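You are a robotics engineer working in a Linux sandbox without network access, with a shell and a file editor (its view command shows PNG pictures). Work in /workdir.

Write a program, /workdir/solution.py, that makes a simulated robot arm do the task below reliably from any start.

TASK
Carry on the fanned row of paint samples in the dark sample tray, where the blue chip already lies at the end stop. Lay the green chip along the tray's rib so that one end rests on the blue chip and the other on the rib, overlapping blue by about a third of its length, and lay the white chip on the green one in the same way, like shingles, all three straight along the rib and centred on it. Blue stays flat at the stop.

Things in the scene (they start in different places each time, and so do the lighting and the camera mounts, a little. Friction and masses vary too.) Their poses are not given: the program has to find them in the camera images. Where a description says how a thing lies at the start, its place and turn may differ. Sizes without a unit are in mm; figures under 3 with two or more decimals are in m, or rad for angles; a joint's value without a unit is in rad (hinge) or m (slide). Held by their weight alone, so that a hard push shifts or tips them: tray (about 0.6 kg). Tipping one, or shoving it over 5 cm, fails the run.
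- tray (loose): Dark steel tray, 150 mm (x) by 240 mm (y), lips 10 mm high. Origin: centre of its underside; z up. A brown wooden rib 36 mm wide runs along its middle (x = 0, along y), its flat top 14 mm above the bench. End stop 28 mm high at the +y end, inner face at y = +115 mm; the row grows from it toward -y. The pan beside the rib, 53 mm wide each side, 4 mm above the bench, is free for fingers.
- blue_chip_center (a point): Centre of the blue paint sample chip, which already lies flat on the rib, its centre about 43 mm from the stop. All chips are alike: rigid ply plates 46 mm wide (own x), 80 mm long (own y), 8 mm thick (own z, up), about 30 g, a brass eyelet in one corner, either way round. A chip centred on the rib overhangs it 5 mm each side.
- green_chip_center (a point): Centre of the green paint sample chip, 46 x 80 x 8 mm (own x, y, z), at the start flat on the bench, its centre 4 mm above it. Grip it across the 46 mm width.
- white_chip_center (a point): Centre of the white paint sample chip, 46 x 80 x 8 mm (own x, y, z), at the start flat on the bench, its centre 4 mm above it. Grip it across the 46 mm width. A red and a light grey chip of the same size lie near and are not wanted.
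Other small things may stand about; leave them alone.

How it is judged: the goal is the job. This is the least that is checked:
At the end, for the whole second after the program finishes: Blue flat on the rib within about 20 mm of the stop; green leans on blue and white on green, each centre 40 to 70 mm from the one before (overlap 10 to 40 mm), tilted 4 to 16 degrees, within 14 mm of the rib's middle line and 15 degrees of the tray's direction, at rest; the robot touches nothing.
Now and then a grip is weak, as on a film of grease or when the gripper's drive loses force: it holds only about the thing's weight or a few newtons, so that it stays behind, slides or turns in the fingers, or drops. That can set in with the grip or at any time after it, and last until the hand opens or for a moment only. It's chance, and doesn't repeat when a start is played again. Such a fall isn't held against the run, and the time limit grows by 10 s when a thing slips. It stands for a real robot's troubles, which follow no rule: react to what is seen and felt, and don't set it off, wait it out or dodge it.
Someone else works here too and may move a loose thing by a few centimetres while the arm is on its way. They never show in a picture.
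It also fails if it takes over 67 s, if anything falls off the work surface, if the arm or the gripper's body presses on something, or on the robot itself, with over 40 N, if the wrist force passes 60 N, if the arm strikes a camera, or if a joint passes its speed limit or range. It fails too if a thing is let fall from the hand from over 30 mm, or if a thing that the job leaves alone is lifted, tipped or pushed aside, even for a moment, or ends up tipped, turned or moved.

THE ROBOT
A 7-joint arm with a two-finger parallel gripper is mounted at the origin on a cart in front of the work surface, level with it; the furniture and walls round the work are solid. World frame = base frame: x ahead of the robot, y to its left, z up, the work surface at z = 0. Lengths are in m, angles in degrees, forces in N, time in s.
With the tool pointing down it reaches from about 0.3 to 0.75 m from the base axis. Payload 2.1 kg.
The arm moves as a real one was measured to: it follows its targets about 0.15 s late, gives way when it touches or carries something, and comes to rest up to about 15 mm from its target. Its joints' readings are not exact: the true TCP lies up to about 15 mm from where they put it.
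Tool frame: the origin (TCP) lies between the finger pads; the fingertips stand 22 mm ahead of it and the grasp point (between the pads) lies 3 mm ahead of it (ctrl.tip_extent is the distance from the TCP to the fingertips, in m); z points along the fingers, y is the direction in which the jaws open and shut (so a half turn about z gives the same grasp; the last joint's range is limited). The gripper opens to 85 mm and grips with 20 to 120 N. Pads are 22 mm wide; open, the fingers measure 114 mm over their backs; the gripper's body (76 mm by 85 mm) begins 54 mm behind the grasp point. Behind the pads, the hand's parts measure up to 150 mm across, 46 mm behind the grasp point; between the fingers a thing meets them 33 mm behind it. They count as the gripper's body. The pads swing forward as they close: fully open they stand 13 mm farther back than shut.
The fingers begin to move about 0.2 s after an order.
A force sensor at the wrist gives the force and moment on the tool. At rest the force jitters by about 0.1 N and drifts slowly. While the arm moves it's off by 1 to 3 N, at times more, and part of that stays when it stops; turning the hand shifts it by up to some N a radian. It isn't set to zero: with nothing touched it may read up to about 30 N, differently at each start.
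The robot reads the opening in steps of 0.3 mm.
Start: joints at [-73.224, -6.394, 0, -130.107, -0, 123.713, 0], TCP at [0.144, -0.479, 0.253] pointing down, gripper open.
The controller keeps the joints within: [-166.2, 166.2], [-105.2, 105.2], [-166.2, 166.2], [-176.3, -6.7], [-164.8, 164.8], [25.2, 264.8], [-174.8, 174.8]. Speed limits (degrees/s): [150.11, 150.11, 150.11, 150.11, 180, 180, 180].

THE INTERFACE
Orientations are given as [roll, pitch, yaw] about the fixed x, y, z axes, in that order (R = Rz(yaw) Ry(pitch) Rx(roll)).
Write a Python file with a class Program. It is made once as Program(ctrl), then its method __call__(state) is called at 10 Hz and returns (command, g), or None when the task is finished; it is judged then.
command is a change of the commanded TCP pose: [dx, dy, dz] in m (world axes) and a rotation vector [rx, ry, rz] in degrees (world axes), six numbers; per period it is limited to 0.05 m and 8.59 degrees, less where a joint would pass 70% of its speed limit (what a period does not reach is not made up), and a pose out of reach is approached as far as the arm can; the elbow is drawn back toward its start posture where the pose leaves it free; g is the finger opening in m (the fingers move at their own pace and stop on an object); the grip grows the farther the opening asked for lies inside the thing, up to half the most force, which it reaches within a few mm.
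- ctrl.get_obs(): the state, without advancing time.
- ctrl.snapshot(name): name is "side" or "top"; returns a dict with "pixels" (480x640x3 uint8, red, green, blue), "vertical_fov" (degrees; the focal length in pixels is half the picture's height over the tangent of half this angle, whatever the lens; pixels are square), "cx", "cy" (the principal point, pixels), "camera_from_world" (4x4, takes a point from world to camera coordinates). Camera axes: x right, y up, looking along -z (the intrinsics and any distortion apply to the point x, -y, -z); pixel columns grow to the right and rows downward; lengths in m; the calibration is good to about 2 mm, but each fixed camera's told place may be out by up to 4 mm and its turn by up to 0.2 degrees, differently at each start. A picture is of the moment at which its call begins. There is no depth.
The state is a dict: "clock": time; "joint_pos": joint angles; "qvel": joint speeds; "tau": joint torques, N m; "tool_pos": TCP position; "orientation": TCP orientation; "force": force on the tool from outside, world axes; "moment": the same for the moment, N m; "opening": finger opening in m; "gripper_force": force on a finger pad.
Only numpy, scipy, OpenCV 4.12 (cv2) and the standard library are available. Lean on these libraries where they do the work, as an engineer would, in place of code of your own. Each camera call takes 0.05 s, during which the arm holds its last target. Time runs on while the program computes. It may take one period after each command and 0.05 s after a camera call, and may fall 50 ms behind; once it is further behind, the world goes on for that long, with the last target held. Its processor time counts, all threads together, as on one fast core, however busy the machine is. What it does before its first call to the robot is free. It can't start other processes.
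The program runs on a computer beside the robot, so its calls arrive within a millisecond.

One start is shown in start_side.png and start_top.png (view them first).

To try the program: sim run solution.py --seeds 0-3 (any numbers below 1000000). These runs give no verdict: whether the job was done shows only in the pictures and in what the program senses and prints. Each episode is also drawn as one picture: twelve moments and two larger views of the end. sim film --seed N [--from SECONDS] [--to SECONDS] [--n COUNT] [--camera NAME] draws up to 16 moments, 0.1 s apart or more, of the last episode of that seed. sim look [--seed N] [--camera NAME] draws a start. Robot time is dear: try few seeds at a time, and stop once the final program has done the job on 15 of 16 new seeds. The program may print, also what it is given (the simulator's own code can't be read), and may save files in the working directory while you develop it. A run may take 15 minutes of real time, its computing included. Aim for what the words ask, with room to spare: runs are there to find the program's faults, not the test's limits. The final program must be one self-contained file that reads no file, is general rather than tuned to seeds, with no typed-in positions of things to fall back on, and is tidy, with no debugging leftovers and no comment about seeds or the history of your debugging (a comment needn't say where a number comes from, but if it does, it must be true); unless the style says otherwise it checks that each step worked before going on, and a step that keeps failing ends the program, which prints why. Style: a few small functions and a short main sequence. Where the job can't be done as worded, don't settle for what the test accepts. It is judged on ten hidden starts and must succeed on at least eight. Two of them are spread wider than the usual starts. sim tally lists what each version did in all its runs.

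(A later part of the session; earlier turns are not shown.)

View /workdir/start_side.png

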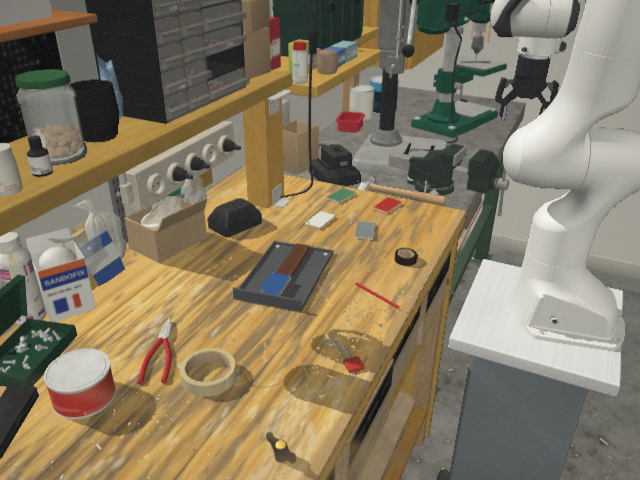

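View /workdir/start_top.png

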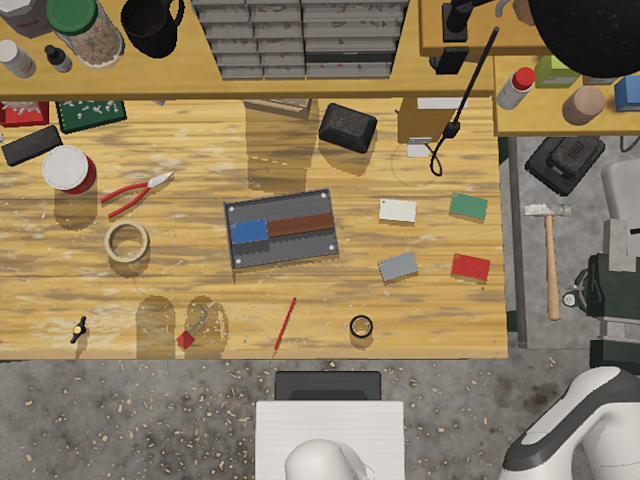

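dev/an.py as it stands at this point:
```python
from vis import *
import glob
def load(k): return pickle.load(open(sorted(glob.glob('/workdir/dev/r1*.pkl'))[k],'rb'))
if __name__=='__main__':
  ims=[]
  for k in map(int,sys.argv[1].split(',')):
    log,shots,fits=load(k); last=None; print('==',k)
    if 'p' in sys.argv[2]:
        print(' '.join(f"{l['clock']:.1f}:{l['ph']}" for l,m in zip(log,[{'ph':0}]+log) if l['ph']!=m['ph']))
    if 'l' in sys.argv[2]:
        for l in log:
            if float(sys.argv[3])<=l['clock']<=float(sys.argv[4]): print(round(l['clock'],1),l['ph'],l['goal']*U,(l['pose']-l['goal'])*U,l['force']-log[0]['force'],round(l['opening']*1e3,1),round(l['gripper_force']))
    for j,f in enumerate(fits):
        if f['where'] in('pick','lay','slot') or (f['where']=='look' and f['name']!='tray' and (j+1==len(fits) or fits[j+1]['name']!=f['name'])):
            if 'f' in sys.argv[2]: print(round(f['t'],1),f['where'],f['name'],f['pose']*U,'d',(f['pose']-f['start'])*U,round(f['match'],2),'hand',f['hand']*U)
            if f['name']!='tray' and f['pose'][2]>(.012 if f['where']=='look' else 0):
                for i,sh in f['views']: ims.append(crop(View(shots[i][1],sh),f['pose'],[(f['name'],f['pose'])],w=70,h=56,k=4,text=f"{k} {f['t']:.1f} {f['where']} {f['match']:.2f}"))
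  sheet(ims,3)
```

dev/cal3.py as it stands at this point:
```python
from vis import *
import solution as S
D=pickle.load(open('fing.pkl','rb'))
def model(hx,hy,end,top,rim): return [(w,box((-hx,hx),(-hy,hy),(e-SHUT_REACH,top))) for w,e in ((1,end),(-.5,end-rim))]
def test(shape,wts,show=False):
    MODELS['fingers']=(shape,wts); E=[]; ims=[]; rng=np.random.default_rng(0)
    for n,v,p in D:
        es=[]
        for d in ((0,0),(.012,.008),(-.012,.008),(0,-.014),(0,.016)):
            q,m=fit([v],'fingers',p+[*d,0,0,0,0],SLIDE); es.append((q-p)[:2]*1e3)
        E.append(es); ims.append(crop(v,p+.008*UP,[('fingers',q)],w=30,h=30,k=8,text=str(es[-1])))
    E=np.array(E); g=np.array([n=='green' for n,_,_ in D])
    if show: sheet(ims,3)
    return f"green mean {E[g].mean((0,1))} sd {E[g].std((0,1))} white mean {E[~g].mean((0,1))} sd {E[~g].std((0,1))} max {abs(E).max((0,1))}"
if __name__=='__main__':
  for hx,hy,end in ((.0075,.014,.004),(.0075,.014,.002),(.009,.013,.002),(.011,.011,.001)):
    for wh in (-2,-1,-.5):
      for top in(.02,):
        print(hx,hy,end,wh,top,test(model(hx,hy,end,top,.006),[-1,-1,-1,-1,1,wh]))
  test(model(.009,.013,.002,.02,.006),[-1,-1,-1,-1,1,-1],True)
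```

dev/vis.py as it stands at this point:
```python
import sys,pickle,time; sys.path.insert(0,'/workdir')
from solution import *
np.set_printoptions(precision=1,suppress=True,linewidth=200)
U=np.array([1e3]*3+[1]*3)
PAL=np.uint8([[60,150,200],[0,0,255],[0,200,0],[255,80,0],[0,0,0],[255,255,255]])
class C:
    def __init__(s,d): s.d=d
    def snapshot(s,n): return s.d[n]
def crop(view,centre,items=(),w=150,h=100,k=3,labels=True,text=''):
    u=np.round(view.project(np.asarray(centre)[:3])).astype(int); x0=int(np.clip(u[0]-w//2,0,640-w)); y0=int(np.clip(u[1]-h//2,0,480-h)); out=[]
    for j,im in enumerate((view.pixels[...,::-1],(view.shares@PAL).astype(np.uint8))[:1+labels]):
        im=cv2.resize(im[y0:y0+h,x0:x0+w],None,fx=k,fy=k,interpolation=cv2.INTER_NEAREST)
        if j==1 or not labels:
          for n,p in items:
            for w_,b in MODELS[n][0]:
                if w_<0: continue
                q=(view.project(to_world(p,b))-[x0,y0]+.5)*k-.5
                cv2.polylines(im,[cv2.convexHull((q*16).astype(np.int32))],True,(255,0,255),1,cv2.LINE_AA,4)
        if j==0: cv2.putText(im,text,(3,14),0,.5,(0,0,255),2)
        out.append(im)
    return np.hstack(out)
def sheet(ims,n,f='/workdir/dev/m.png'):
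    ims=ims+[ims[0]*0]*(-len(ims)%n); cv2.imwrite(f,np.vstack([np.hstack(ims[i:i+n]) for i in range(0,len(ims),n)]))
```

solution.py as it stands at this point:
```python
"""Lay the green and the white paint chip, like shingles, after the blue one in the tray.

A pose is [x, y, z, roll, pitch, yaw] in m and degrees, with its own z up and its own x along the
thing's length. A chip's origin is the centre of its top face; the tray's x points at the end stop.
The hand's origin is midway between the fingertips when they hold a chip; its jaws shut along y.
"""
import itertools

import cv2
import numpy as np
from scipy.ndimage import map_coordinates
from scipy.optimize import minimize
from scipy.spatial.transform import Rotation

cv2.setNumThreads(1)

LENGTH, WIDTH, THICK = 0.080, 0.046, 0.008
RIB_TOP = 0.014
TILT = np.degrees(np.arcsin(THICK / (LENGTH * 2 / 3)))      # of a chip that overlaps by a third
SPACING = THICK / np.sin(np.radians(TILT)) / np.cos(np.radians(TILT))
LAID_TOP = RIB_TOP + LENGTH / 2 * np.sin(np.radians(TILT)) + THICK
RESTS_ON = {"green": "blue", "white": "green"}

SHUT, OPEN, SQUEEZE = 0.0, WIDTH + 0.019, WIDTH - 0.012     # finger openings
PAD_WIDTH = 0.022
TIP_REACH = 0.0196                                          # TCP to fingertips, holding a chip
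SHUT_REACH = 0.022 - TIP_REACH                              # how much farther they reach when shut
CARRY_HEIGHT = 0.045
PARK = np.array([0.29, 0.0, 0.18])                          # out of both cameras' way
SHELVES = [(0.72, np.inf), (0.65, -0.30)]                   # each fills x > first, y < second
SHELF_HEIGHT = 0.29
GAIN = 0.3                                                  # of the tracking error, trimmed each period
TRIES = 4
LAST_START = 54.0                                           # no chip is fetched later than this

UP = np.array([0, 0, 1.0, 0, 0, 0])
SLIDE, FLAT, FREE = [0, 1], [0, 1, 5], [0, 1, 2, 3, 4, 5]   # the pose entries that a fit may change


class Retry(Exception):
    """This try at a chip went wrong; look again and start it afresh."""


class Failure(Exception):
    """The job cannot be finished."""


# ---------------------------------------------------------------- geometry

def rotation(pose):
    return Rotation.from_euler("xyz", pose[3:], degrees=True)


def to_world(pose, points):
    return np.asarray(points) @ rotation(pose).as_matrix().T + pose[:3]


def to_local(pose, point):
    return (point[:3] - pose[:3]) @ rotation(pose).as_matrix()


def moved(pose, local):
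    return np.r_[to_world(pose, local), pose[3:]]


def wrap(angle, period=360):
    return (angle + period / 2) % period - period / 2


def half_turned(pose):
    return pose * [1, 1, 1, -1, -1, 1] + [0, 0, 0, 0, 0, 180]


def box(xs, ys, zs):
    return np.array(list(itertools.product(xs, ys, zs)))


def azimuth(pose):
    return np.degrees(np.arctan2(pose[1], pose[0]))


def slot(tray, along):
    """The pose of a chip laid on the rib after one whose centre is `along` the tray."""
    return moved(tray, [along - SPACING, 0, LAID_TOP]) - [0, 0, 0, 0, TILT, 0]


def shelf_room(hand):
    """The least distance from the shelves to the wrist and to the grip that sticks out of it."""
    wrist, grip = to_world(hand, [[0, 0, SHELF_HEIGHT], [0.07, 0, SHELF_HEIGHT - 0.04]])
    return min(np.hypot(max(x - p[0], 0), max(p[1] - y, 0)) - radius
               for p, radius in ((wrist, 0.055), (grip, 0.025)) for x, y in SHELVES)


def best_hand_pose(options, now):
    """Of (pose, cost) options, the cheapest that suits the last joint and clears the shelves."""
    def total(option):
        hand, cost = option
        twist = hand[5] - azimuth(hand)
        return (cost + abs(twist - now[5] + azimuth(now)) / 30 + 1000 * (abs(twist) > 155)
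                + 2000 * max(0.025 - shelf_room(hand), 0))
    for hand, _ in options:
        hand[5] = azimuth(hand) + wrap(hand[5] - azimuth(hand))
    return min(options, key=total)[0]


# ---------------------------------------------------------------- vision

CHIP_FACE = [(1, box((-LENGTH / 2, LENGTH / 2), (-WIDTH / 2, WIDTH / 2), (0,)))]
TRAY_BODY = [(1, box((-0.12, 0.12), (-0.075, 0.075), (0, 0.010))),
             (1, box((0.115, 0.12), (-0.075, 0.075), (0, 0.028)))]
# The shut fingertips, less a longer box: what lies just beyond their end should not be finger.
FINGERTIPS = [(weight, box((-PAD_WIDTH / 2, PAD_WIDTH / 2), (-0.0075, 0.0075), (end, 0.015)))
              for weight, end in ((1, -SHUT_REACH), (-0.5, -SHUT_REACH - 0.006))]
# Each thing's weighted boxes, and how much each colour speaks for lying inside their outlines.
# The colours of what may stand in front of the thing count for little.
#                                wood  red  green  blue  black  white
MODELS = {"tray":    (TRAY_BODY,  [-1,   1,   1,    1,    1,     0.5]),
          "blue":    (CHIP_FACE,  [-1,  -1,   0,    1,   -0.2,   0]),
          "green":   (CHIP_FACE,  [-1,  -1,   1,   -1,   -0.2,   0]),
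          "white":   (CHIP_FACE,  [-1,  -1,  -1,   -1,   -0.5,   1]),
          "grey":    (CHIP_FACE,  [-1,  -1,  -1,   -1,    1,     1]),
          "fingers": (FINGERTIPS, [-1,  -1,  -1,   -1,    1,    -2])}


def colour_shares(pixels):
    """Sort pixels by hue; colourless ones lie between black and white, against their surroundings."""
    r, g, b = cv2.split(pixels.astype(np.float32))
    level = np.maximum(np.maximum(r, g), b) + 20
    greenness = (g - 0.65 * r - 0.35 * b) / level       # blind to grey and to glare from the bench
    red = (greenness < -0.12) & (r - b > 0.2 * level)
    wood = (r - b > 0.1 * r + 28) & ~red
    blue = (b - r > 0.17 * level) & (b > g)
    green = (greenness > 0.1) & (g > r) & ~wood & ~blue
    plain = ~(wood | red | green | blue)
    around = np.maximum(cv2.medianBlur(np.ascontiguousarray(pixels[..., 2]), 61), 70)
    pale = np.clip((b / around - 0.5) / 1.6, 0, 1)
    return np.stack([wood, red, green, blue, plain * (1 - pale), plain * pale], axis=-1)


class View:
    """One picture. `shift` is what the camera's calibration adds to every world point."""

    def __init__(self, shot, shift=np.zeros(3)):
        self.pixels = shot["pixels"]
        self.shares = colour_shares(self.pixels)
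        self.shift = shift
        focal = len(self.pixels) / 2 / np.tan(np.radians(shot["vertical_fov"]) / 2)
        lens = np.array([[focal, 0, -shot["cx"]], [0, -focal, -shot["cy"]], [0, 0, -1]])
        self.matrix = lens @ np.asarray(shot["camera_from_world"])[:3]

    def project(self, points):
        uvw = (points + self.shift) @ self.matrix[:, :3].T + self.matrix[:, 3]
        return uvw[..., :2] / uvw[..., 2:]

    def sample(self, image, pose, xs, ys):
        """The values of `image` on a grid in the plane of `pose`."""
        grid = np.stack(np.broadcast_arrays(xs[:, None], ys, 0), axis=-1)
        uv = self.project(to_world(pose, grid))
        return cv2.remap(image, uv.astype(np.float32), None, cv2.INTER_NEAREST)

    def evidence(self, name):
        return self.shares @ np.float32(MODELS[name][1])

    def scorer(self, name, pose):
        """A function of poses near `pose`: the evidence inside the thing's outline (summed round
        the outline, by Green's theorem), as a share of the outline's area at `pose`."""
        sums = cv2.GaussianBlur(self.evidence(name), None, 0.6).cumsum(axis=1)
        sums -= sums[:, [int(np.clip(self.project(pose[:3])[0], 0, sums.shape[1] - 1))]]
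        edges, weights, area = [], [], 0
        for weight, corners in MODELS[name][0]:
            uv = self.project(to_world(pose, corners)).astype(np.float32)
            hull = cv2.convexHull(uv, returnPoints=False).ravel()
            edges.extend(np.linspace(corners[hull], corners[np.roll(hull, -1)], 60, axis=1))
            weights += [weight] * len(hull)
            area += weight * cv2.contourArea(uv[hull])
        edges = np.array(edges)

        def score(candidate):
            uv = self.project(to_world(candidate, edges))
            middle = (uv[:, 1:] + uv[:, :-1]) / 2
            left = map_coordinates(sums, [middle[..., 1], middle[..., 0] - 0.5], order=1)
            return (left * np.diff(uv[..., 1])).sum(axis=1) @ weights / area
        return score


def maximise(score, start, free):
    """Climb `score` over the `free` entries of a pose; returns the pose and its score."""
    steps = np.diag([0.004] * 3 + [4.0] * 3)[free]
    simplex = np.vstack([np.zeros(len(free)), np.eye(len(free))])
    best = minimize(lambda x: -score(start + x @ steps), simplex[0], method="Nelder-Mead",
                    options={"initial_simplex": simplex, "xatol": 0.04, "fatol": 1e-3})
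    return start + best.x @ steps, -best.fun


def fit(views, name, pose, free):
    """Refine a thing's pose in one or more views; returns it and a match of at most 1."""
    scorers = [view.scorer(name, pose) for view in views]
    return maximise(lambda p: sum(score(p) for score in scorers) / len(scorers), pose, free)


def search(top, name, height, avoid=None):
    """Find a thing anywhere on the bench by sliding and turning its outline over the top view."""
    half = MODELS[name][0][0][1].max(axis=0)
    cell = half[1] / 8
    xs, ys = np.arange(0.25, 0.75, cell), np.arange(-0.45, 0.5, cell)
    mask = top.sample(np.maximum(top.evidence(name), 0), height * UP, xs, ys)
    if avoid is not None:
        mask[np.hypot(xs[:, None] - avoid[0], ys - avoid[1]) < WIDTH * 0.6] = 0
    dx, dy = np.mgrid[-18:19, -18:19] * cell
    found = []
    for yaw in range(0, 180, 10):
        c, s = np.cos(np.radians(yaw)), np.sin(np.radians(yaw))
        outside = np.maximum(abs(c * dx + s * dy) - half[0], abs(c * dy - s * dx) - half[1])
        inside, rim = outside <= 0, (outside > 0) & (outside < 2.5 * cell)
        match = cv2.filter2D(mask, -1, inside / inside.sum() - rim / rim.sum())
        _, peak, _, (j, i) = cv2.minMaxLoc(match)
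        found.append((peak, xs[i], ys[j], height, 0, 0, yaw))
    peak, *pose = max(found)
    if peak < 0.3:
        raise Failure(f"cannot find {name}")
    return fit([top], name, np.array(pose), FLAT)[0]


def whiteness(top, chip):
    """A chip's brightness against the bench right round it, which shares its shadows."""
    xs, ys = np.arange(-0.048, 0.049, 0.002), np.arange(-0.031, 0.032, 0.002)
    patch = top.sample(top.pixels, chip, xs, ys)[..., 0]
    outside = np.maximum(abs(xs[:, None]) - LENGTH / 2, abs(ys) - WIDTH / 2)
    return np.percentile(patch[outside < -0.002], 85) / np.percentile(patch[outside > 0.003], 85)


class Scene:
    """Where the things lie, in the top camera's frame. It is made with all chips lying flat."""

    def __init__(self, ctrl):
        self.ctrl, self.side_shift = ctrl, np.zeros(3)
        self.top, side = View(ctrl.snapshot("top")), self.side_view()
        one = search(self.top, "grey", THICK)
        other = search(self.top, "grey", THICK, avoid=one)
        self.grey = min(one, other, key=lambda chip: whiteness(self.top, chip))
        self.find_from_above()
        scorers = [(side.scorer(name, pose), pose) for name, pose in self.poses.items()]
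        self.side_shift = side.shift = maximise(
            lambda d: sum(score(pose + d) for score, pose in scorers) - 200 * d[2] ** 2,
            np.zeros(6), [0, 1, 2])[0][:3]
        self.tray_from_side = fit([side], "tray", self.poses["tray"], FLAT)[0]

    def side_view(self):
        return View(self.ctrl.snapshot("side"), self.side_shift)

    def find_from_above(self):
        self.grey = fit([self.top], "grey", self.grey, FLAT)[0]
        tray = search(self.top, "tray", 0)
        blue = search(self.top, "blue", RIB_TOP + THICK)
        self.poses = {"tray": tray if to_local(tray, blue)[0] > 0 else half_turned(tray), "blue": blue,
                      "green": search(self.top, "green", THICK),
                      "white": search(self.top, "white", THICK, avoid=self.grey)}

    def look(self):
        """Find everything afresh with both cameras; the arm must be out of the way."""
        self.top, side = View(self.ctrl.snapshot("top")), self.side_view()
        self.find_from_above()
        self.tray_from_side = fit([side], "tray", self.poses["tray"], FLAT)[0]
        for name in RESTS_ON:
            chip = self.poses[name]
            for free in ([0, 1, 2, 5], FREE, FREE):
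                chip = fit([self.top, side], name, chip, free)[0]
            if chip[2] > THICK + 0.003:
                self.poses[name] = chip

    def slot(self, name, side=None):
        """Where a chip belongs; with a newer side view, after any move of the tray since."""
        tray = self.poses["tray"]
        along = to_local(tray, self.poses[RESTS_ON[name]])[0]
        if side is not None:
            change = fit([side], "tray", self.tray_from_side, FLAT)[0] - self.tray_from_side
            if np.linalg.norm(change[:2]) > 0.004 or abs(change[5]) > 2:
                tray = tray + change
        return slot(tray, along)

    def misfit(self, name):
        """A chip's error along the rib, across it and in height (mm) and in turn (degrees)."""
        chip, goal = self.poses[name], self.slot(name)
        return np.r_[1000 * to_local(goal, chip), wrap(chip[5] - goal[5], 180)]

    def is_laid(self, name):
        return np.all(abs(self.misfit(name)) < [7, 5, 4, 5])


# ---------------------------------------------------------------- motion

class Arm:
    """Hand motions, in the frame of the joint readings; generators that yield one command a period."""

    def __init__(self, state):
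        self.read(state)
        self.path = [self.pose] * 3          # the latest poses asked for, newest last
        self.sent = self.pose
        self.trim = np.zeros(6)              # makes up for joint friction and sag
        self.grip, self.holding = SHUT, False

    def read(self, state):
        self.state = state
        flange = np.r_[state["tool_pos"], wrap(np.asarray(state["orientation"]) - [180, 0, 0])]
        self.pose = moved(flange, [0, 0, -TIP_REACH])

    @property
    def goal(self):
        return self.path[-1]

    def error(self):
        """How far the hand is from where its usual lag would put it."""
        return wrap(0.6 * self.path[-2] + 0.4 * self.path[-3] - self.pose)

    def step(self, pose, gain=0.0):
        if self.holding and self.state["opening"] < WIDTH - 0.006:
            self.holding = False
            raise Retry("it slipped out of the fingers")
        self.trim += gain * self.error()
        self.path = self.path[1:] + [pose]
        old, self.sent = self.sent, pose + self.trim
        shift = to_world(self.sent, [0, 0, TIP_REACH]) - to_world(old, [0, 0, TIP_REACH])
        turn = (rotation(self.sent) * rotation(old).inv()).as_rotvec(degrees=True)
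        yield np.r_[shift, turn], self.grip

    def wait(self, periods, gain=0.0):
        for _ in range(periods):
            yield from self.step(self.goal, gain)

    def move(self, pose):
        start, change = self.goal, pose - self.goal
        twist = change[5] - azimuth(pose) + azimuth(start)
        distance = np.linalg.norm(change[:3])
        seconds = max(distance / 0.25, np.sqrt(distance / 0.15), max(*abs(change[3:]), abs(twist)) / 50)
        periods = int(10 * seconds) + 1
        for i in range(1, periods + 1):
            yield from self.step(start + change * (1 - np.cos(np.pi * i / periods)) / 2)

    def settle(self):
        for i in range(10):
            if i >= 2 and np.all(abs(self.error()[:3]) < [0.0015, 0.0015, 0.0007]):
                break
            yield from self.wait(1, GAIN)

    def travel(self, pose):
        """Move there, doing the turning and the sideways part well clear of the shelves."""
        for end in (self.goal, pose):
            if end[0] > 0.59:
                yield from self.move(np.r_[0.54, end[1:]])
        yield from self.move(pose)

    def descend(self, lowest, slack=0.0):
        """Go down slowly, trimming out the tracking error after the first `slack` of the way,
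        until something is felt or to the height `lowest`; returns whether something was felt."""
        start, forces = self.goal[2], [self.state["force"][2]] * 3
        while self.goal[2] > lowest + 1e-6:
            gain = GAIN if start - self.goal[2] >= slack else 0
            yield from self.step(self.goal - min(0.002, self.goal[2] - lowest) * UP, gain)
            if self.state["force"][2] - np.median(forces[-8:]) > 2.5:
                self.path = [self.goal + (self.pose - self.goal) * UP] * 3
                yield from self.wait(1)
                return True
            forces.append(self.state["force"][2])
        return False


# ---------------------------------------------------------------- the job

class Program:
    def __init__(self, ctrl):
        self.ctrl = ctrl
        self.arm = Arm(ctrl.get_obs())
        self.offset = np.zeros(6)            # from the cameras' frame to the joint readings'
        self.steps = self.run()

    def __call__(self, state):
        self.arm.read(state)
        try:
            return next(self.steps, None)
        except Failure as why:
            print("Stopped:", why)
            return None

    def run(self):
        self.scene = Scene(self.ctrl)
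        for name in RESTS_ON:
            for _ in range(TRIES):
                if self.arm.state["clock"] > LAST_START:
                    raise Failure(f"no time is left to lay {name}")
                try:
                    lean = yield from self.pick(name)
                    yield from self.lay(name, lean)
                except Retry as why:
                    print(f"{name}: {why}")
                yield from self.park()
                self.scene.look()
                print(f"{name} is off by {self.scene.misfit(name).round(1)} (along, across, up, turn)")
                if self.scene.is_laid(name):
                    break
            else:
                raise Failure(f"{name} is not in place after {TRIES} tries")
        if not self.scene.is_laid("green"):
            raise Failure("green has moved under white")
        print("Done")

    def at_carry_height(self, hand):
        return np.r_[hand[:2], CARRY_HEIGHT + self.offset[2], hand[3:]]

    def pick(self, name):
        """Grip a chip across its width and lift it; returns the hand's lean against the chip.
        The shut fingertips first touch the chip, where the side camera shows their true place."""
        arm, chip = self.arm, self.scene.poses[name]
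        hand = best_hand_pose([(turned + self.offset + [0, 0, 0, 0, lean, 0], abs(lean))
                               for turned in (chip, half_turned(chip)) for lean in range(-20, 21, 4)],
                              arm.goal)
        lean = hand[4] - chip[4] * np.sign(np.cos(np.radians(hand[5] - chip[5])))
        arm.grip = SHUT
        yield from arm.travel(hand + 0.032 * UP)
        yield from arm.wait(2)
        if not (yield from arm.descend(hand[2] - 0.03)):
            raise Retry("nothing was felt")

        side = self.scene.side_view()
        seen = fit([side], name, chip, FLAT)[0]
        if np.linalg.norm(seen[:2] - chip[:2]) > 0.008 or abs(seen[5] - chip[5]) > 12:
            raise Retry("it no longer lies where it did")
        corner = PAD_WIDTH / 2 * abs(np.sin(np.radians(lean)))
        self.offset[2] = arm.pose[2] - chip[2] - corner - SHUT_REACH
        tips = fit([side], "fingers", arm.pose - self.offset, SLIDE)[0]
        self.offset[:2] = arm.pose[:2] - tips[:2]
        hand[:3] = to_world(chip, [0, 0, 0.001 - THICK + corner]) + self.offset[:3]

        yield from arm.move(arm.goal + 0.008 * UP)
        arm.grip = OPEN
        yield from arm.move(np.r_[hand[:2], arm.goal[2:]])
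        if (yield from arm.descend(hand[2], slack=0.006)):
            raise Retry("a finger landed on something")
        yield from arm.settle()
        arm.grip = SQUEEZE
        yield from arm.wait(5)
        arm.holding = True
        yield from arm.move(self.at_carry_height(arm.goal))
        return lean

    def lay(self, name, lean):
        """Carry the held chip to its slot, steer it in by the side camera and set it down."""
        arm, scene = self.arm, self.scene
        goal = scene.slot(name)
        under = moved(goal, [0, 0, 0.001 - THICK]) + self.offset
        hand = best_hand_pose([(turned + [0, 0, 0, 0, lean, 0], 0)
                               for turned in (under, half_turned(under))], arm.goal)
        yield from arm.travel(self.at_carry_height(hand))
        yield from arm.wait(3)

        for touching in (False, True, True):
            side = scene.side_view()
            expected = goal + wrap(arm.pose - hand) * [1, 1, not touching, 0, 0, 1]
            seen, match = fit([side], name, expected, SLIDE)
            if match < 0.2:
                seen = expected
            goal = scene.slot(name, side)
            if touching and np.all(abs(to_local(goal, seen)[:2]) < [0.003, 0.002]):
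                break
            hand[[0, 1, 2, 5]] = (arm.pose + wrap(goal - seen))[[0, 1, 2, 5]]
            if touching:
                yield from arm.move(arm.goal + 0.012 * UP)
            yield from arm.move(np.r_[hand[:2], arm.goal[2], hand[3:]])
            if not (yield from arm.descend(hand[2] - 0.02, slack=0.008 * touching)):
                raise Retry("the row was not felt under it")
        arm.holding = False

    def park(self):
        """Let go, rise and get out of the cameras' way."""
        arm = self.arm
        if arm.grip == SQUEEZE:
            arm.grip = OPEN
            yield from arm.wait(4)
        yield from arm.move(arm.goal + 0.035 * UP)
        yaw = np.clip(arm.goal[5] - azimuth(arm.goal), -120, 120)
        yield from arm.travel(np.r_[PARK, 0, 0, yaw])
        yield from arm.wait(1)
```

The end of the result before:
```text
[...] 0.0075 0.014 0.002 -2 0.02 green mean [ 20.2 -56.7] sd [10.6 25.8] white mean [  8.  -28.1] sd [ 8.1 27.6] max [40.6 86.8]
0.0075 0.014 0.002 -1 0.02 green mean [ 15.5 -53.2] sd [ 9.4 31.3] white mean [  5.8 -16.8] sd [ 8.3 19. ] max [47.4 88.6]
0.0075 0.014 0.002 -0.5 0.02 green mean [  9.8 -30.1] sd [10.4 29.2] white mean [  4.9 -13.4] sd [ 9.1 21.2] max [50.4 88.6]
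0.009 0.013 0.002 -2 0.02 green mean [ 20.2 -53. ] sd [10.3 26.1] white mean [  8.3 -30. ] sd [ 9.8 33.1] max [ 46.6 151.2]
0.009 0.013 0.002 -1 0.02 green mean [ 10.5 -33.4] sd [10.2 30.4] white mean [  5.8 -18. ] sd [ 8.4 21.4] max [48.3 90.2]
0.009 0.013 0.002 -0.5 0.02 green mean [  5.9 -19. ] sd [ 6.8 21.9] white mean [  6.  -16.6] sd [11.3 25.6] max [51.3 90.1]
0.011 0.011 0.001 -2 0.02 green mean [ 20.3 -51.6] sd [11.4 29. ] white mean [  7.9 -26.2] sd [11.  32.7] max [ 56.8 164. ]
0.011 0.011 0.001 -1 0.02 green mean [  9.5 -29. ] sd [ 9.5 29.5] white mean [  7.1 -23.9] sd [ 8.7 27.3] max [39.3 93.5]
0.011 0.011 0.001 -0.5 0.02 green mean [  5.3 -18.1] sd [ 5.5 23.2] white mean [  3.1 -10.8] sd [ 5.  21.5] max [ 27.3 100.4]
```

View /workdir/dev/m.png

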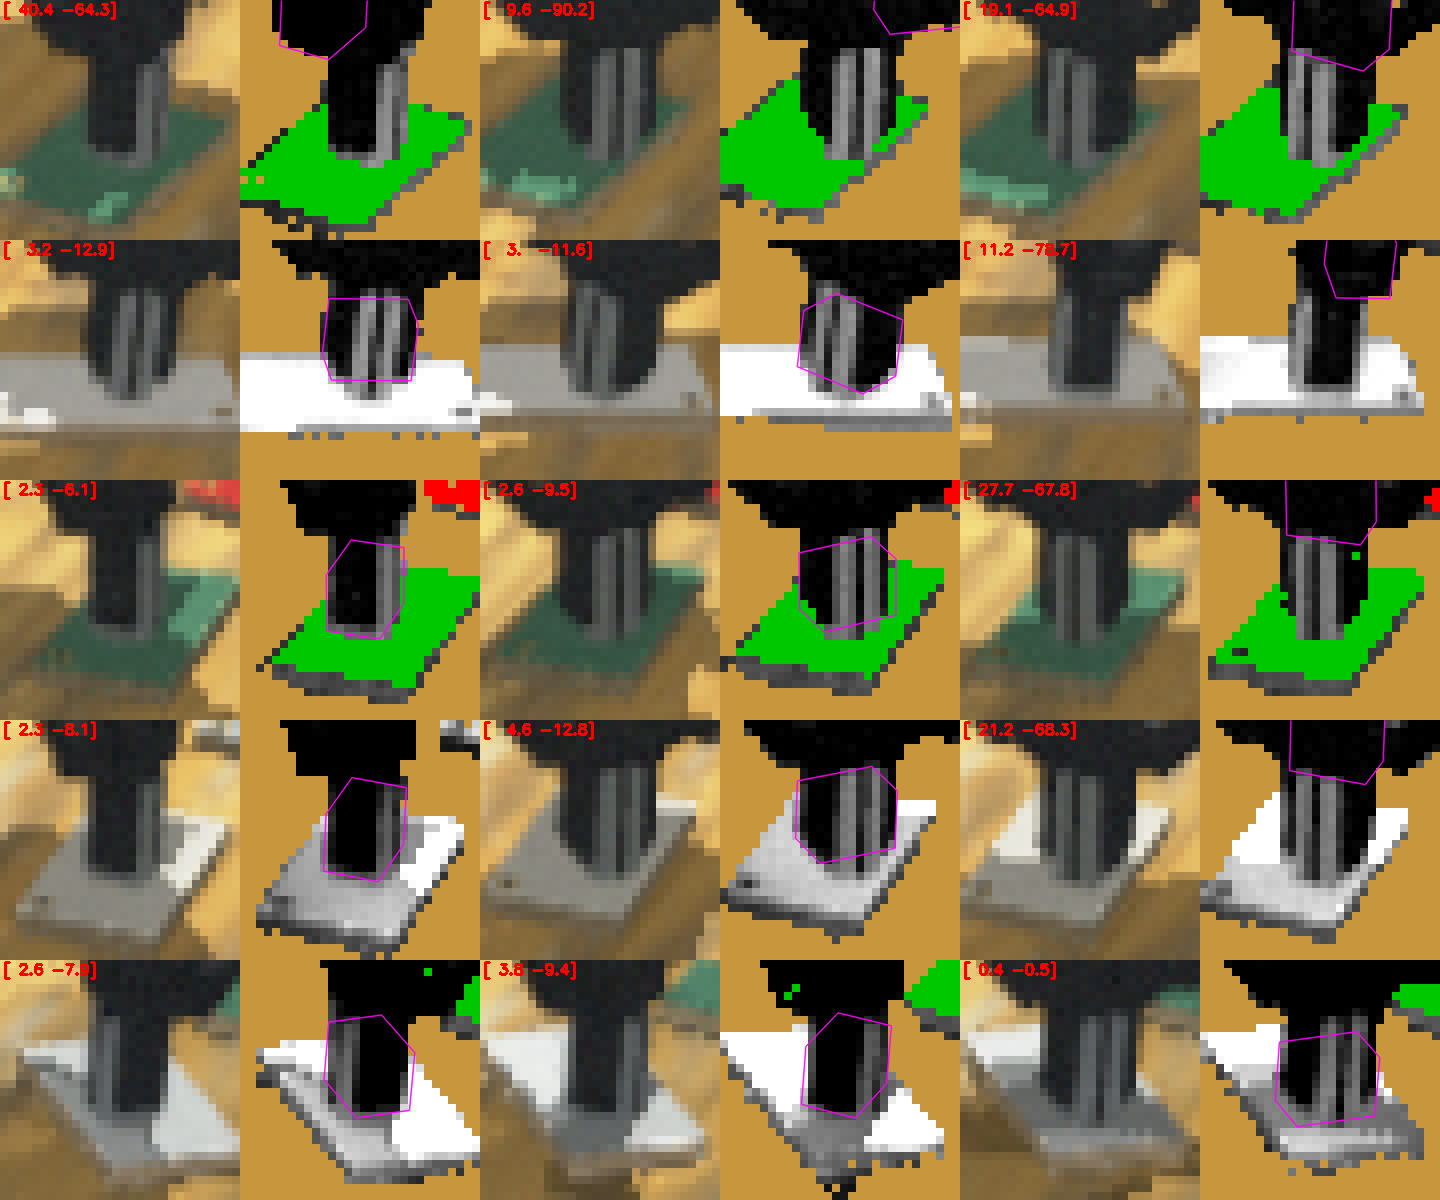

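```bash
cd /workdir; python3 - <<'E'
s=open('solution.py').read()
def cut(a,b,new):
    global s
    i=s.index(a); j=s.index(b,i) if b else len(s); s=s[:i]+new+s[j:]
cut('CHIP_FACE = [','def colour_shares','''CHIP_FACE = [box((-LENGTH / 2, LENGTH / 2), (-WIDTH / 2, WIDTH / 2), (0,))]
TRAY_BODY = [box((-0.12, 0.12), (-0.075, 0.075), (0, 0.010)),
             box((0.115, 0.12), (-0.075, 0.075), (0, 0.028))]
# Each thing's boxes, and how much each colour speaks for lying inside their outlines.
# The colours of what may stand in front of the thing count for little.
#                            wood  red  green  blue  black  white
MODELS = {"tray":  (TRAY_BODY, [-1,   1,   1,    1,    1,     0.5]),
          "blue":  (CHIP_FACE, [-1,  -1,   0,    1,   -0.2,   0]),
          "green": (CHIP_FACE, [-1,  -1,   1,   -1,   -0.2,   0]),
          "white": (CHIP_FACE, [-1,  -1,  -1,   -1,   -0.5,   1]),
          "grey":  (CHIP_FACE, [-1,  -1,  -1,   -1,    1,     1])}
BLACK = 4
# The shut fingertips as (blackness, box): two grey pads between two black backs.
FINGERTIPS = [(0.6, box((-PAD_WIDTH / 2, PAD_WIDTH / 2), (-0.0075, 0.0075), (-SHUT_REACH, 0.04))),
              (1.0, box((-0.0075, 0.0075), (0.0075, 0.0135), (0.003, 0.04))),
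              (1.0, box((-0.0075, 0.0075), (-0.0135, -0.0075), (0.003, 0.04)))]


''')
s=s.replace('''        edges, weights, area = [], [], 0
        for weight, corners in MODELS[name][0]:''','''        edges, area = [], 0
        for corners in MODELS[name][0]:''').replace('''            weights += [weight] * len(hull)
            area += weight * cv2''','''            area += cv2''').replace(".sum(axis=1) @ weights / area",".sum() / area").replace("MODELS[name][0][0][1].max","MODELS[name][0][0].max").replace("cv2.INTER_NEAREST","cv2.INTER_LINEAR")
s=s.replace('class Scene:','''def find_fingertips(side, hand):
    """How far the shut fingertips stand, in x and y, from the pose `hand` (whose height is right)."""
    drawn = np.zeros(side.pixels.shape[:2], np.uint8)
    for blackness, corners in sorted(FINGERTIPS, key=lambda part: -side.matrix[2, :3]
                                     @ to_world(hand, part[1].mean(axis=0))):
        outline = cv2.convexHull(np.int32(16 * side.project(to_world(hand, corners))))
        cv2.fillConvexPoly(drawn, outline, 255 * blackness, cv2.LINE_AA, shift=4)
    plane, reach = hand * [1, 1, 1, 0, 0, 0], 24
    xs, ys = np.arange(-25 - reach, 35 + reach) / 1000, np.arange(-45 - reach, 30 + reach) / 1000
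    template = side.sample(np.float32(drawn), plane, xs, ys)[reach:-reach, reach:-reach]
    seen = side.sample(side.shares[..., BLACK], plane, xs, ys)
    _, match, _, (j, i) = cv2.minMaxLoc(cv2.matchTemplate(seen, template, cv2.TM_CCOEFF_NORMED))
    return (np.array([i, j]) - reach) / 1000, match


class Scene:''')
open('solution.py','w').write(s)
s=open('dev/vis.py').read()
s=s.replace("for w_,b in MODELS[n][0]:\n                if w_<0: continue","for b in (MODELS[n][0] if n!='fingers' else [b for _,b in FINGERTIPS]):")
open('dev/vis.py','w').write(s)
E
cd dev; cat > cal3.py <<'E'
from an import *
import solution as S
D=pickle.load(open('fing.pkl','rb'))
def test(pad,end,hy,hx=.0075,show=False):
    S.FINGERTIPS[:]=[(pad, box((-.011,.011), (-0.0075, 0.0075), (-SHUT_REACH, 0.04))),(1.0, box((-hx,hx), (0.0075, hy), (end, 0.04))),(1.0, box((-hx,hx), (-hy, -0.0075), (end, 0.04)))]
    E=[]; ims=[]; M=[]
    for n,v,p in D:
        es=[]
        for d in ((0,0),(.012,.008),(-.012,.008),(0,-.014),(0,.016)):
            q,m=find_fingertips(v,p+[*d,0,0,0,0]); es.append((q+d)*1e3); M.append(m)
        E.append(es); ims.append(crop(v,p+.008*UP,[('fingers',p+[*es[-1]/1e3,0,0,0,0])],w=30,h=30,k=8,text=str(es[-1])+' %.2f'%m))
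    E=np.array(E); g=np.array([n=='green' for n,_,_ in D])
    if show:
        for k in (2,3,4):
            log,shots,fits=load(k)
            for f in fits:
                if f['name']=='fingers' and len(ims)<27:
                    i,sh=f['views'][0]; v=View(shots[i][1],sh); p=np.r_[f['hand'][:2],f['start'][2:]]; q,m=find_fingertips(v,p)
                    ims.append(crop(v,p+.008*UP,[('fingers',p+[*q,0,0,0,0])],w=30,h=30,k=8,text=f'{k} {q*1e3} {m:.2f}'))
        sheet(ims,3)
    return f"green mean {E[g].mean((0,1))} sd {E[g].std((0,1))} white mean {E[~g].mean((0,1))} sd {E[~g].std((0,1))} max {abs(E).max((0,1))} match {min(M):.2f} {np.mean(M):.2f}"
for pad in(.5,.7):
  for end in(0,.002,.004):
    for hy in(.0115,.0135): print(pad,end,hy,test(pad,end,hy))
test(.6,.003,.0135,show=True)
E
python3 cal3.py
```

View /workdir/dev/m.png

```text
0.5 0 0.0115 green mean [  4.2 -12.4] sd [1.7 3.5] white mean [  3.1 -10.6] sd [0.9 2.8] max [ 7. 17.] match 0.81 0.90
0.5 0 0.0135 green mean [  4.5 -13.4] sd [2.  3.8] white mean [  3.3 -11.4] sd [1.3 3.4] max [ 8. 19.] match 0.72 0.85
0.5 0.002 0.0115 green mean [  3.7 -11. ] sd [1.5 2.9] white mean [ 2.7 -9.3] sd [0.8 2.7] max [ 6. 16.] match 0.81 0.90
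0.5 0.002 0.0135 green mean [  4.  -12.2] sd [1.9 3.5] white mean [  2.9 -10.1] sd [1. 3.] max [ 7. 17.] match 0.72 0.86
0.5 0.004 0.0115 green mean [ 3.1 -9.7] sd [1.5 2.7] white mean [ 2.3 -8.3] sd [0.7 2.7] max [ 6. 15.] match 0.80 0.90
0.5 0.004 0.0135 green mean [  3.1 -10.3] sd [1.7 2.9] white mean [ 2.4 -8.7] sd [0.9 3.2] max [ 6. 15.] match 0.72 0.86
0.7 0 0.0115 green mean [  4.4 -12.5] sd [1.7 3.4] white mean [  3.1 -10.7] sd [0.8 2.7] max [ 7. 17.] match 0.82 0.90
0.7 0 0.0135 green mean [  4.6 -13.4] sd [1.7 3.7] white mean [  3.2 -11.4] sd [1.1 3.3] max [ 7. 19.] match 0.76 0.86
0.7 0.002 0.0115 green mean [  3.7 -10.9] sd [1.5 2.9] white mean [ 2.8 -9.7] sd [0.6 2.5] max [ 6. 15.] match 0.82 0.90
0.7 0.002 0.0135 green mean [  4.  -11.9] sd [1.9 3.3] white mean [  3.  -10.4] sd [0.8 2.7] max [ 7. 17.] match 0.75 0.87
0.7 0.004 0.0115 green mean [  3.3 -10. ] sd [1.5 2.5] white mean [ 2.6 -9. ] sd [0.6 2.4] max [ 6. 15.] match 0.81 0.90
0.7 0.004 0.0135 green mean [  3.5 -10.8] sd [1.6 2.6] white mean [ 2.6 -9.2] sd [0.7 2.8] max [ 6. 15.] match 0.74 0.87
```

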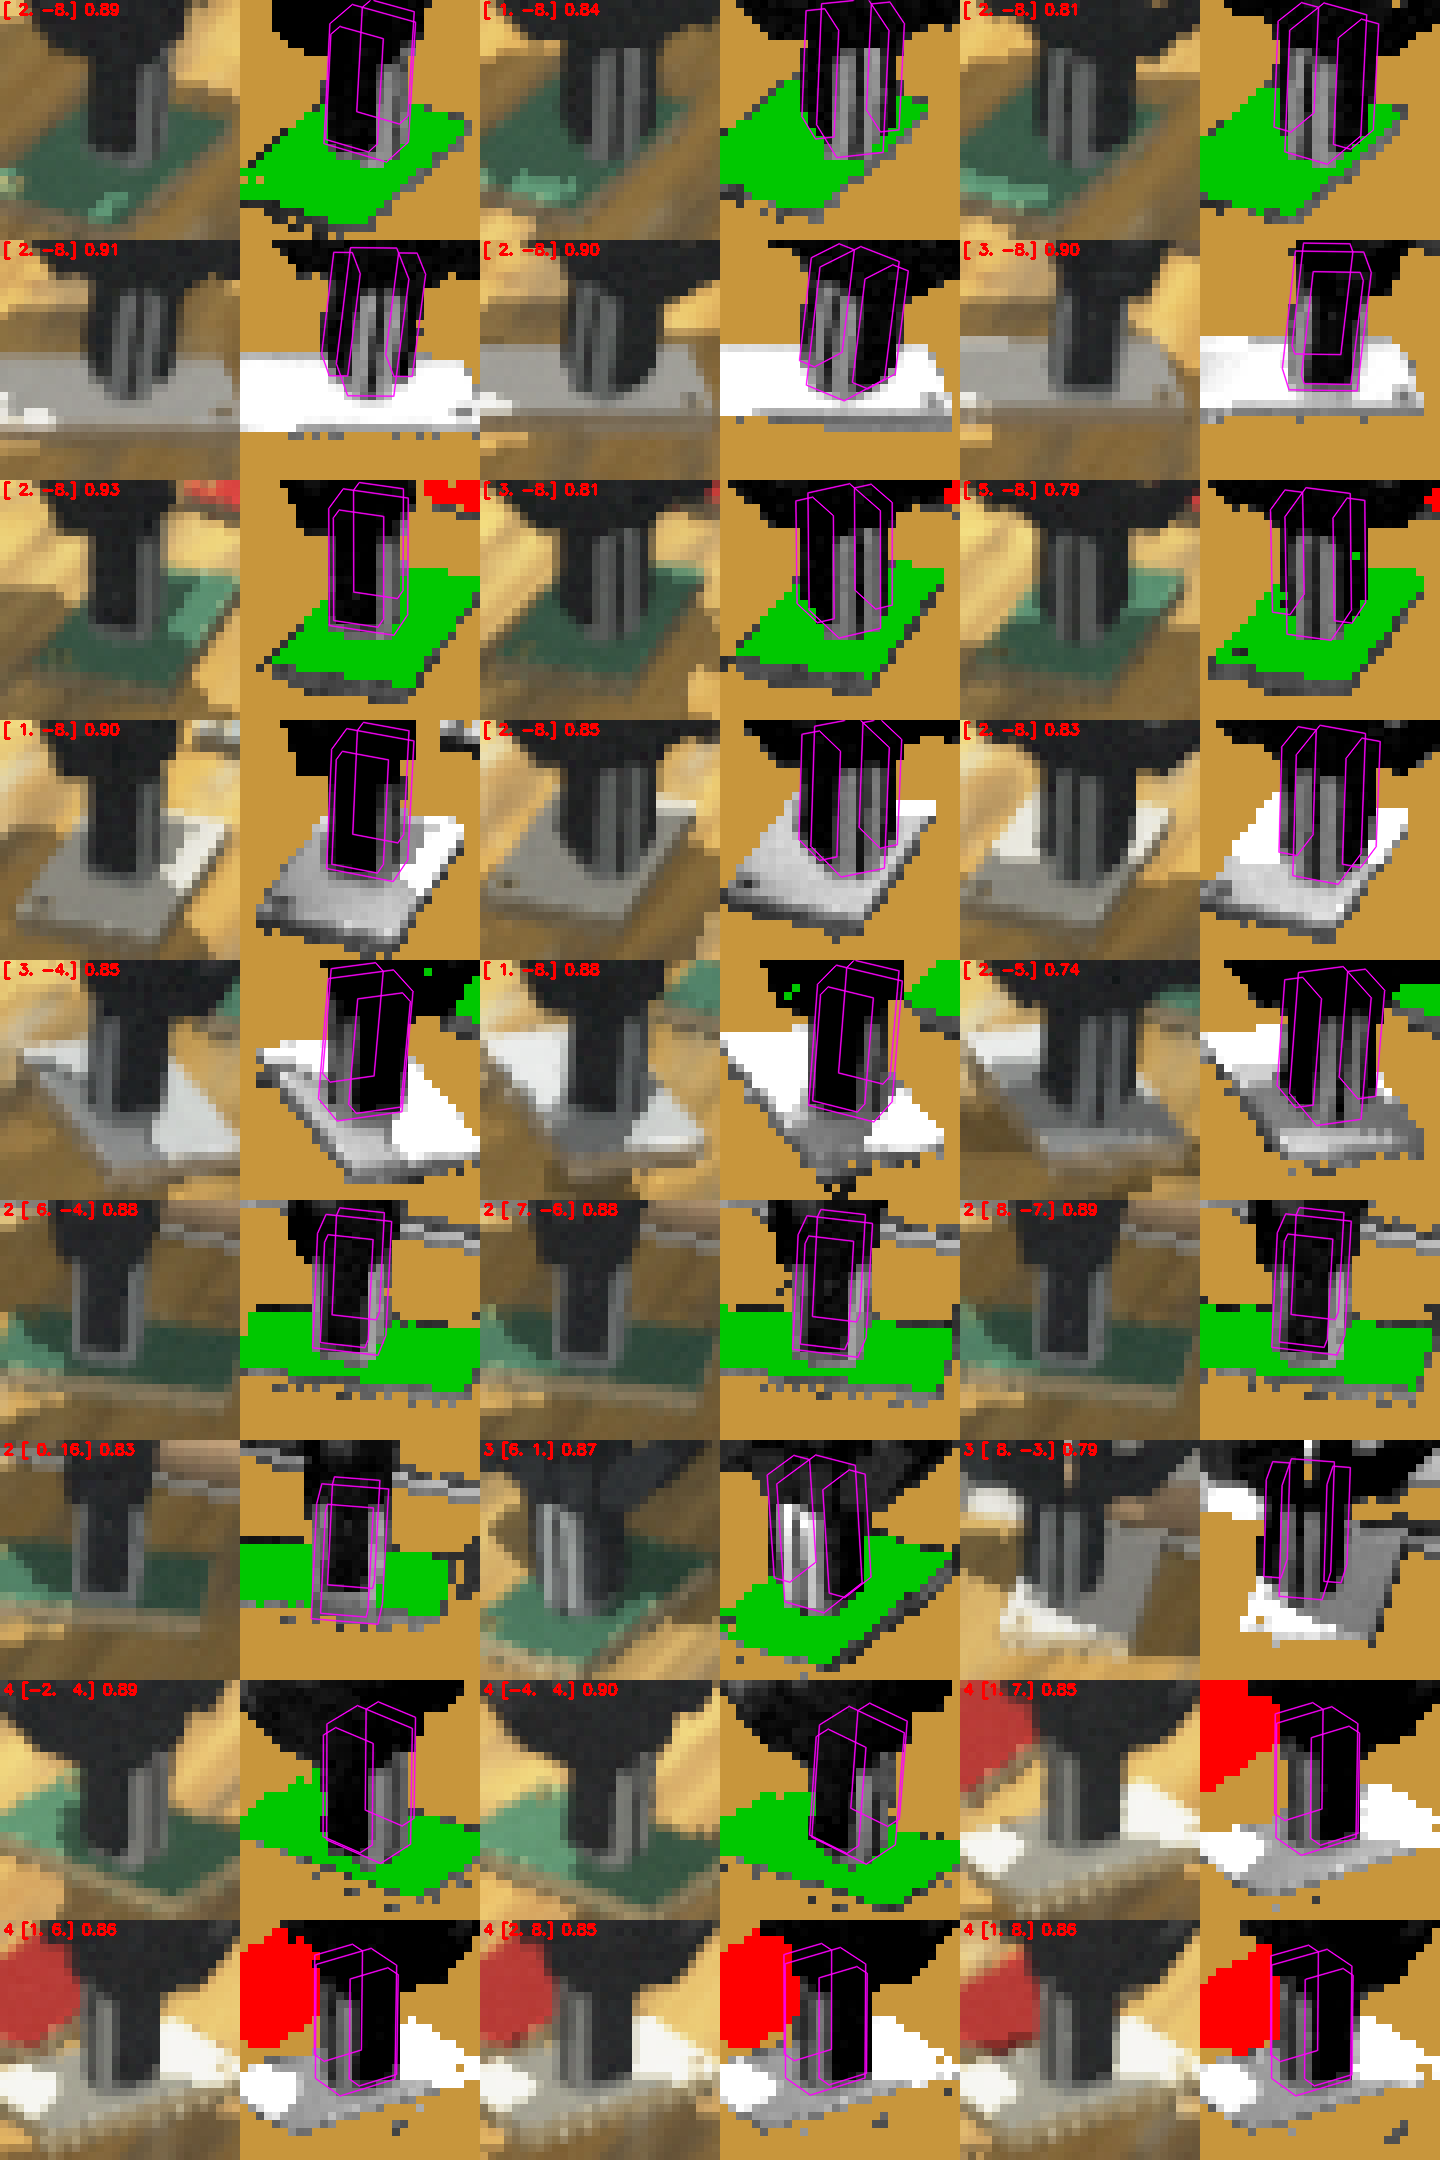

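```bash
cd /workdir; python3 - <<'E'
s=open('solution.py').read()
def cut(a,b,new):
    global s
    i=s.index(a); j=s.index(b,i) if b else len(s); s=s[:i]+new+s[j:]
cut('    drawn = np.zeros','    _, match, _','''    drawn = np.zeros(np.multiply(side.pixels.shape[:2], 5), np.uint8)
    for blackness, corners in sorted(FINGERTIPS, key=lambda part: -side.matrix[2, :3]
                                     @ to_world(hand, part[1].mean(axis=0))):
        outline = np.int32(5 * (side.project(to_world(hand, corners)) + 0.5))
        cv2.fillConvexPoly(drawn, cv2.convexHull(outline), 255 * blackness)
    drawn = np.float32(cv2.resize(drawn, None, fx=0.2, fy=0.2, interpolation=cv2.INTER_AREA))
    plane, reach = hand * [1, 1, 1, 0, 0, 0], 24
    xs, ys = np.arange(-25 - reach, 35 + reach) / 1000, np.arange(-45 - reach, 30 + reach) / 1000
    template = side.sample(drawn, plane, xs, ys)[reach:-reach, reach:-reach]
    seen = side.sample(side.shares[..., BLACK] ** POW, plane, xs, ys)
''')
s=s.replace('BLACK = 4','BLACK = 4\nPOW = 2')
open('solution.py','w').write(s)
E
cd dev; python3 - <<'E'
s=open('cal3.py').read()
s=s[:s.index('for pad in(')].replace('def test(pad,end,hy,hx=.0075,show=False):','def test(pw,pad,tip,end,hy,py=.007,hx=.0075,show=False):\n    S.POW=pw').replace('(-0.0075, 0.0075), (-SHUT_REACH','(-py,py), (tip').replace('(0.0075, hy)','(py, hy)').replace('(-hy, -0.0075)','(-hy,-py)')
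s+='''
if len(sys.argv)>1: print(test(*eval(sys.argv[1]),show=True)); sys.exit()
for pw,pad in((1,.6),(2,.45),(3,.3)):
  for tip,end in((-.0024,.003),(0,.003),(0,.005),(.001,.004)):
    for hy in(.0115,.013): print(pw,pad,tip,end,hy,test(pw,pad,tip,end,hy))
'''
open('cal3.py','w').write(s)
E
python3 cal3.py
```

```text
1 0.6 -0.0024 0.003 0.0115 green mean [ 2.2 -6.8] sd [1.1 1.8] white mean [ 1.8 -6. ] sd [0.4 2.2] max [ 4. 11.] match 0.81 0.91
1 0.6 -0.0024 0.003 0.013 green mean [ 2.6 -7.9] sd [1.3 2.3] white mean [ 1.9 -6.6] sd [0.5 2.1] max [ 5. 13.] match 0.81 0.91
1 0.6 0 0.003 0.0115 green mean [ 1.5 -4.9] sd [1.3 2.6] white mean [ 1.1 -4.2] sd [0.6 2.2] max [ 4. 10.] match 0.81 0.90
1 0.6 0 0.003 0.013 green mean [ 2.  -6.5] sd [1.5 2.8] white mean [ 1.5 -5.1] sd [0.6 2.4] max [ 5. 12.] match 0.80 0.90
1 0.6 0 0.005 0.0115 green mean [ 0.7 -3.2] sd [1.  2.1] white mean [ 0.6 -2.6] sd [0.5 2. ] max [3. 7.] match 0.80 0.89
1 0.6 0 0.005 0.013 green mean [ 1.1 -4.3] sd [1.3 2.5] white mean [ 0.8 -3.3] sd [0.7 2.4] max [4. 9.] match 0.80 0.90
1 0.6 0.001 0.004 0.0115 green mean [ 0.7 -3.1] sd [1.1 2.2] white mean [ 0.6 -2.4] sd [0.5 1.9] max [3. 7.] match 0.80 0.89
1 0.6 0.001 0.004 0.013 green mean [ 1.2 -4.6] sd [1.4 2.9] white mean [ 0.9 -3.6] sd [0.8 2.6] max [ 4. 11.] match 0.80 0.89
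2 0.45 -0.0024 0.003 0.0115 green mean [ 2.4 -6.9] sd [1.  1.9] white mean [ 1.8 -6.5] sd [0.5 1.9] max [ 4. 11.] match 0.83 0.92
2 0.45 -0.0024 0.003 0.013 green mean [ 2.7 -8.1] sd [1.1 2.2] white mean [ 2. -7.] sd [0.5 1.9] max [ 5. 13.] match 0.89 0.93
2 0.45 0 0.003 0.0115 green mean [ 1.9 -5.8] sd [1.2 2.4] white mean [ 1.4 -4.9] sd [0.5 2.1] max [ 4. 10.] match 0.83 0.92
2 0.45 0 0.003 0.013 green mean [ 2.5 -7.4] sd [1.3 2.5] white mean [ 1.8 -6.2] sd [0.6 2. ] max [ 5. 12.] match 0.88 0.92
2 0.45 0 0.005 0.0115 green mean [ 0.9 -3.4] sd [1.  1.9] white mean [ 0.6 -2.7] sd [0.5 1.8] max [3. 7.] match 0.83 0.92
2 0.45 0 0.005 0.013 green mean [ 1.4 -4.8] sd [1.  2.1] white mean [ 1.  -3.8] sd [0.7 2.2] max [3. 9.] match 0.88 0.92
2 0.45 0.001 0.004 0.0115 green mean [ 1.3 -4.2] sd [1.  2.1] white mean [ 0.8 -3.1] sd [0.6 2. ] max [3. 8.] match 0.83 0.92
2 0.45 0.001 0.004 0.013 green mean [ 1.8 -5.8] sd [1.2 2.5] white mean [ 1.2 -4.5] sd [0.7 2.2] max [ 4. 11.] match 0.88 0.92
3 0.3 -0.0024 0.003 0.0115 green mean [ 2.5 -7. ] sd [1.  1.9] white mean [ 1.8 -6.5] sd [0.5 1.9] max [ 4. 12.] match 0.80 0.93
3 0.3 -0.0024 0.003 0.013 green mean [ 2.9 -8.4] sd [1.1 1.9] white mean [ 2.1 -7.3] sd [0.6 2.1] max [ 5. 12.] match 0.85 0.93
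3 0.3 0 0.003 0.0115 green mean [ 2.3 -6.6] sd [1.2 2.4] white mean [ 1.6 -5.7] sd [0.5 2. ] max [ 4. 12.] match 0.80 0.93
3 0.3 0 0.003 0.013 green mean [ 2.6 -7.9] sd [1.1 2.2] white mean [ 2.  -6.8] sd [0.5 2.1] max [ 5. 12.] match 0.85 0.93
3 0.3 0 0.005 0.0115 green mean [ 1.  -3.5] sd [0.9 1.8] white mean [ 0.7 -3. ] sd [0.5 1.8] max [2. 7.] match 0.81 0.93
3 0.3 0 0.005 0.013 green mean [ 1.4 -4.9] sd [1.1 2. ] white mean [ 1.1 -4.2] sd [0.7 2.1] max [3. 9.] match 0.86 0.93
3 0.3 0.001 0.004 0.0115 green mean [ 1.3 -4.4] sd [0.9 2. ] white mean [ 1.  -3.9] sd [0.6 1.9] max [3. 8.] match 0.79 0.93
3 0.3 0.001 0.004 0.013 green mean [ 1.9 -6.1] sd [1.2 2.4] white mean [ 1.4 -5.3] sd [0.6 2.4] max [ 4. 11.] match 0.86 0.92
```

```bash
cd /workdir/dev; python3 cal3.py "(2,.45,.001,.0065,.0125)";  python3 an.py 4 l 6.4 9.2
```

```text
green mean [ 0.4 -2.2] sd [0.8 1.8] white mean [ 0.3 -1.4] sd [0.7 1.7] max [2. 6.] match 0.89 0.92
== 4
6.5 pick/descend [612.5 -84.   10.    0.   -4.  -12.6] [2.4 0.3 5.5 0.  0.1 0.1] [ 1.   1.4 -0. ] 65.1 0
6.6 pick/descend [612.5 -84.    8.    0.   -4.  -12.6] [ 1.2  0.4  5.3 -0.   0.3  0.1] [0.3 1.8 0.5] 65.1 0
6.7 pick/descend [612.5 -84.    6.    0.   -4.  -12.6] [ 0.3  0.2  5.  -0.1  0.5  0.1] [0.3 1.2 0.3] 65.1 0
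6.8 pick/descend [612.5 -84.    4.8   0.   -4.  -12.6] [ 0.1 -0.   3.9 -0.1  0.5  0. ] [0.4 1.5 0.2] 65.1 0
6.9 pick/settle/wait [612.5 -84.    4.8   0.   -4.  -12.6] [ 0.1 -0.1  1.7 -0.   0.4  0. ] [0.9 1.5 0.2] 65.1 0
7.0 pick/settle/wait [612.5 -84.    4.8   0.   -4.  -12.6] [ 0.2 -0.1 -0.2 -0.   0.2 -0. ] [0.3 1.6 0.3] 65.1 0
7.1 pick/settle/wait [612.5 -84.    4.8   0.   -4.  -12.6] [ 0.4 -0.1 -1.2  0.   0.1 -0. ] [0.6 1.3 0.3] 65.1 0
7.2 pick/settle/wait [612.5 -84.    4.8   0.   -4.  -12.6] [ 0.8 -0.  -1.2  0.  -0.  -0. ] [0.3 1.5 0.1] 65.1 0
7.3 pick/settle/wait [612.5 -84.    4.8   0.   -4.  -12.6] [ 1.1 -0.  -1.1  0.  -0.1 -0. ] [0.5 1.1 0.1] 65.1 0
7.4 pick/settle/wait [612.5 -84.    4.8   0.   -4.  -12.6] [ 1.2 -0.  -1.1  0.  -0.1 -0. ] [0.3 1.4 0.3] 65.1 0
7.5 pick/settle/wait [612.5 -84.    4.8   0.   -4.  -12.6] [ 1.2 -0.  -1.1  0.  -0.1 -0. ] [0.4 1.3 0.4] 65.1 0
7.6 pick/settle/wait [612.5 -84.    4.8   0.   -4.  -12.6] [ 1.2 -0.1 -1.2  0.  -0.1 -0. ] [0.4 1.3 0.3] 65.1 0
7.7 pick/settle/wait [612.5 -84.    4.8   0.   -4.  -12.6] [ 1.2 -0.1 -1.2  0.  -0.1  0. ] [0.4 1.2 0.3] 65.1 0
7.8 pick/settle/wait [612.5 -84.    4.8   0.   -4.  -12.6] [ 1.1 -0.1 -1.2  0.  -0.1  0. ] [0.5 1.3 0.4] 65.1 0
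7.9 pick/wait [612.5 -84.    4.8   0.   -4.  -12.6] [ 1.1 -0.1 -1.3  0.  -0.1  0. ] [0.5 1.3 0.3] 65.1 0
8.0 pick/wait [612.5 -84.    4.8   0.   -4.  -12.6] [ 1.1 -0.1 -1.3  0.  -0.1  0. ] [0.5 1.3 0.4] 65.1 0
8.1 pick/wait [612.5 -84.    4.8   0.   -4.  -12.6] [ 1.1 -0.1 -1.3  0.  -0.1  0. ] [0.4 1.3 0.4] 65.1 0
8.2 pick/wait [612.5 -84.    4.8   0.   -4.  -12.6] [ 1.1 -0.2 -1.3  0.  -0.1  0. ] [-3.3 -3.8 10.1] 51.9 6
8.3 pick/wait [612.5 -84.    4.8   0.   -4.  -12.6] [ 1.6 -3.   1.1 -0.1 -0.3 -0.1] [0.2 0.9 0.8] 44.1 62
8.4 pick/move [612.5 -84.    7.7   0.   -4.  -12.6] [ 0.9 -1.5 -2.4 -0.1 -0.2 -0. ] [0.4 1.3 0.4] 44.1 62
8.5 pick/move [612.5 -84.   15.6   0.   -4.  -12.6] [  0.7  -1.  -10.5  -0.1  -0.2   0. ] [0.2 1.  2.1] 44.1 63
8.6 pick/move [612.5 -84.   26.4   0.   -4.  -12.6] [  0.8  -1.  -21.1  -0.1  -0.2   0. ] [ 0.3  1.3 -0.3] 44.1 62
8.7 pick/move [612.5 -84.   37.2   0.   -4.  -12.6] [  2.   -0.7 -29.8  -0.   -0.4   0. ] [ 0.3  1.4 -1.4] 44.1 62
8.8 pick/move [612.5 -84.   45.1   0.   -4.  -12.6] [  5.8  -0.8 -30.2   0.1  -1.1   0. ] [ 0.7  0.6 -1.2] 45.4 21
8.9 pick/move [612.5 -84.   48.    0.   -4.  -12.6] [ 10.8  -1.4 -21.2   0.2  -2.    0. ] [-0.1  1.7 -0.7] 45.8 1
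9.0 park/wait [612.5 -84.   48.    0.   -4.  -12.6] [12.1 -1.7 -9.4  0.2 -2.2 -0. ] [0.6 0.8 0.2] 34.9 0
9.1 park/wait [612.5 -84.   48.    0.   -4.  -12.6] [10.9 -1.6 -1.4  0.1 -2.2 -0. ] [0.3 1.5 1.3] 33.9 0
```

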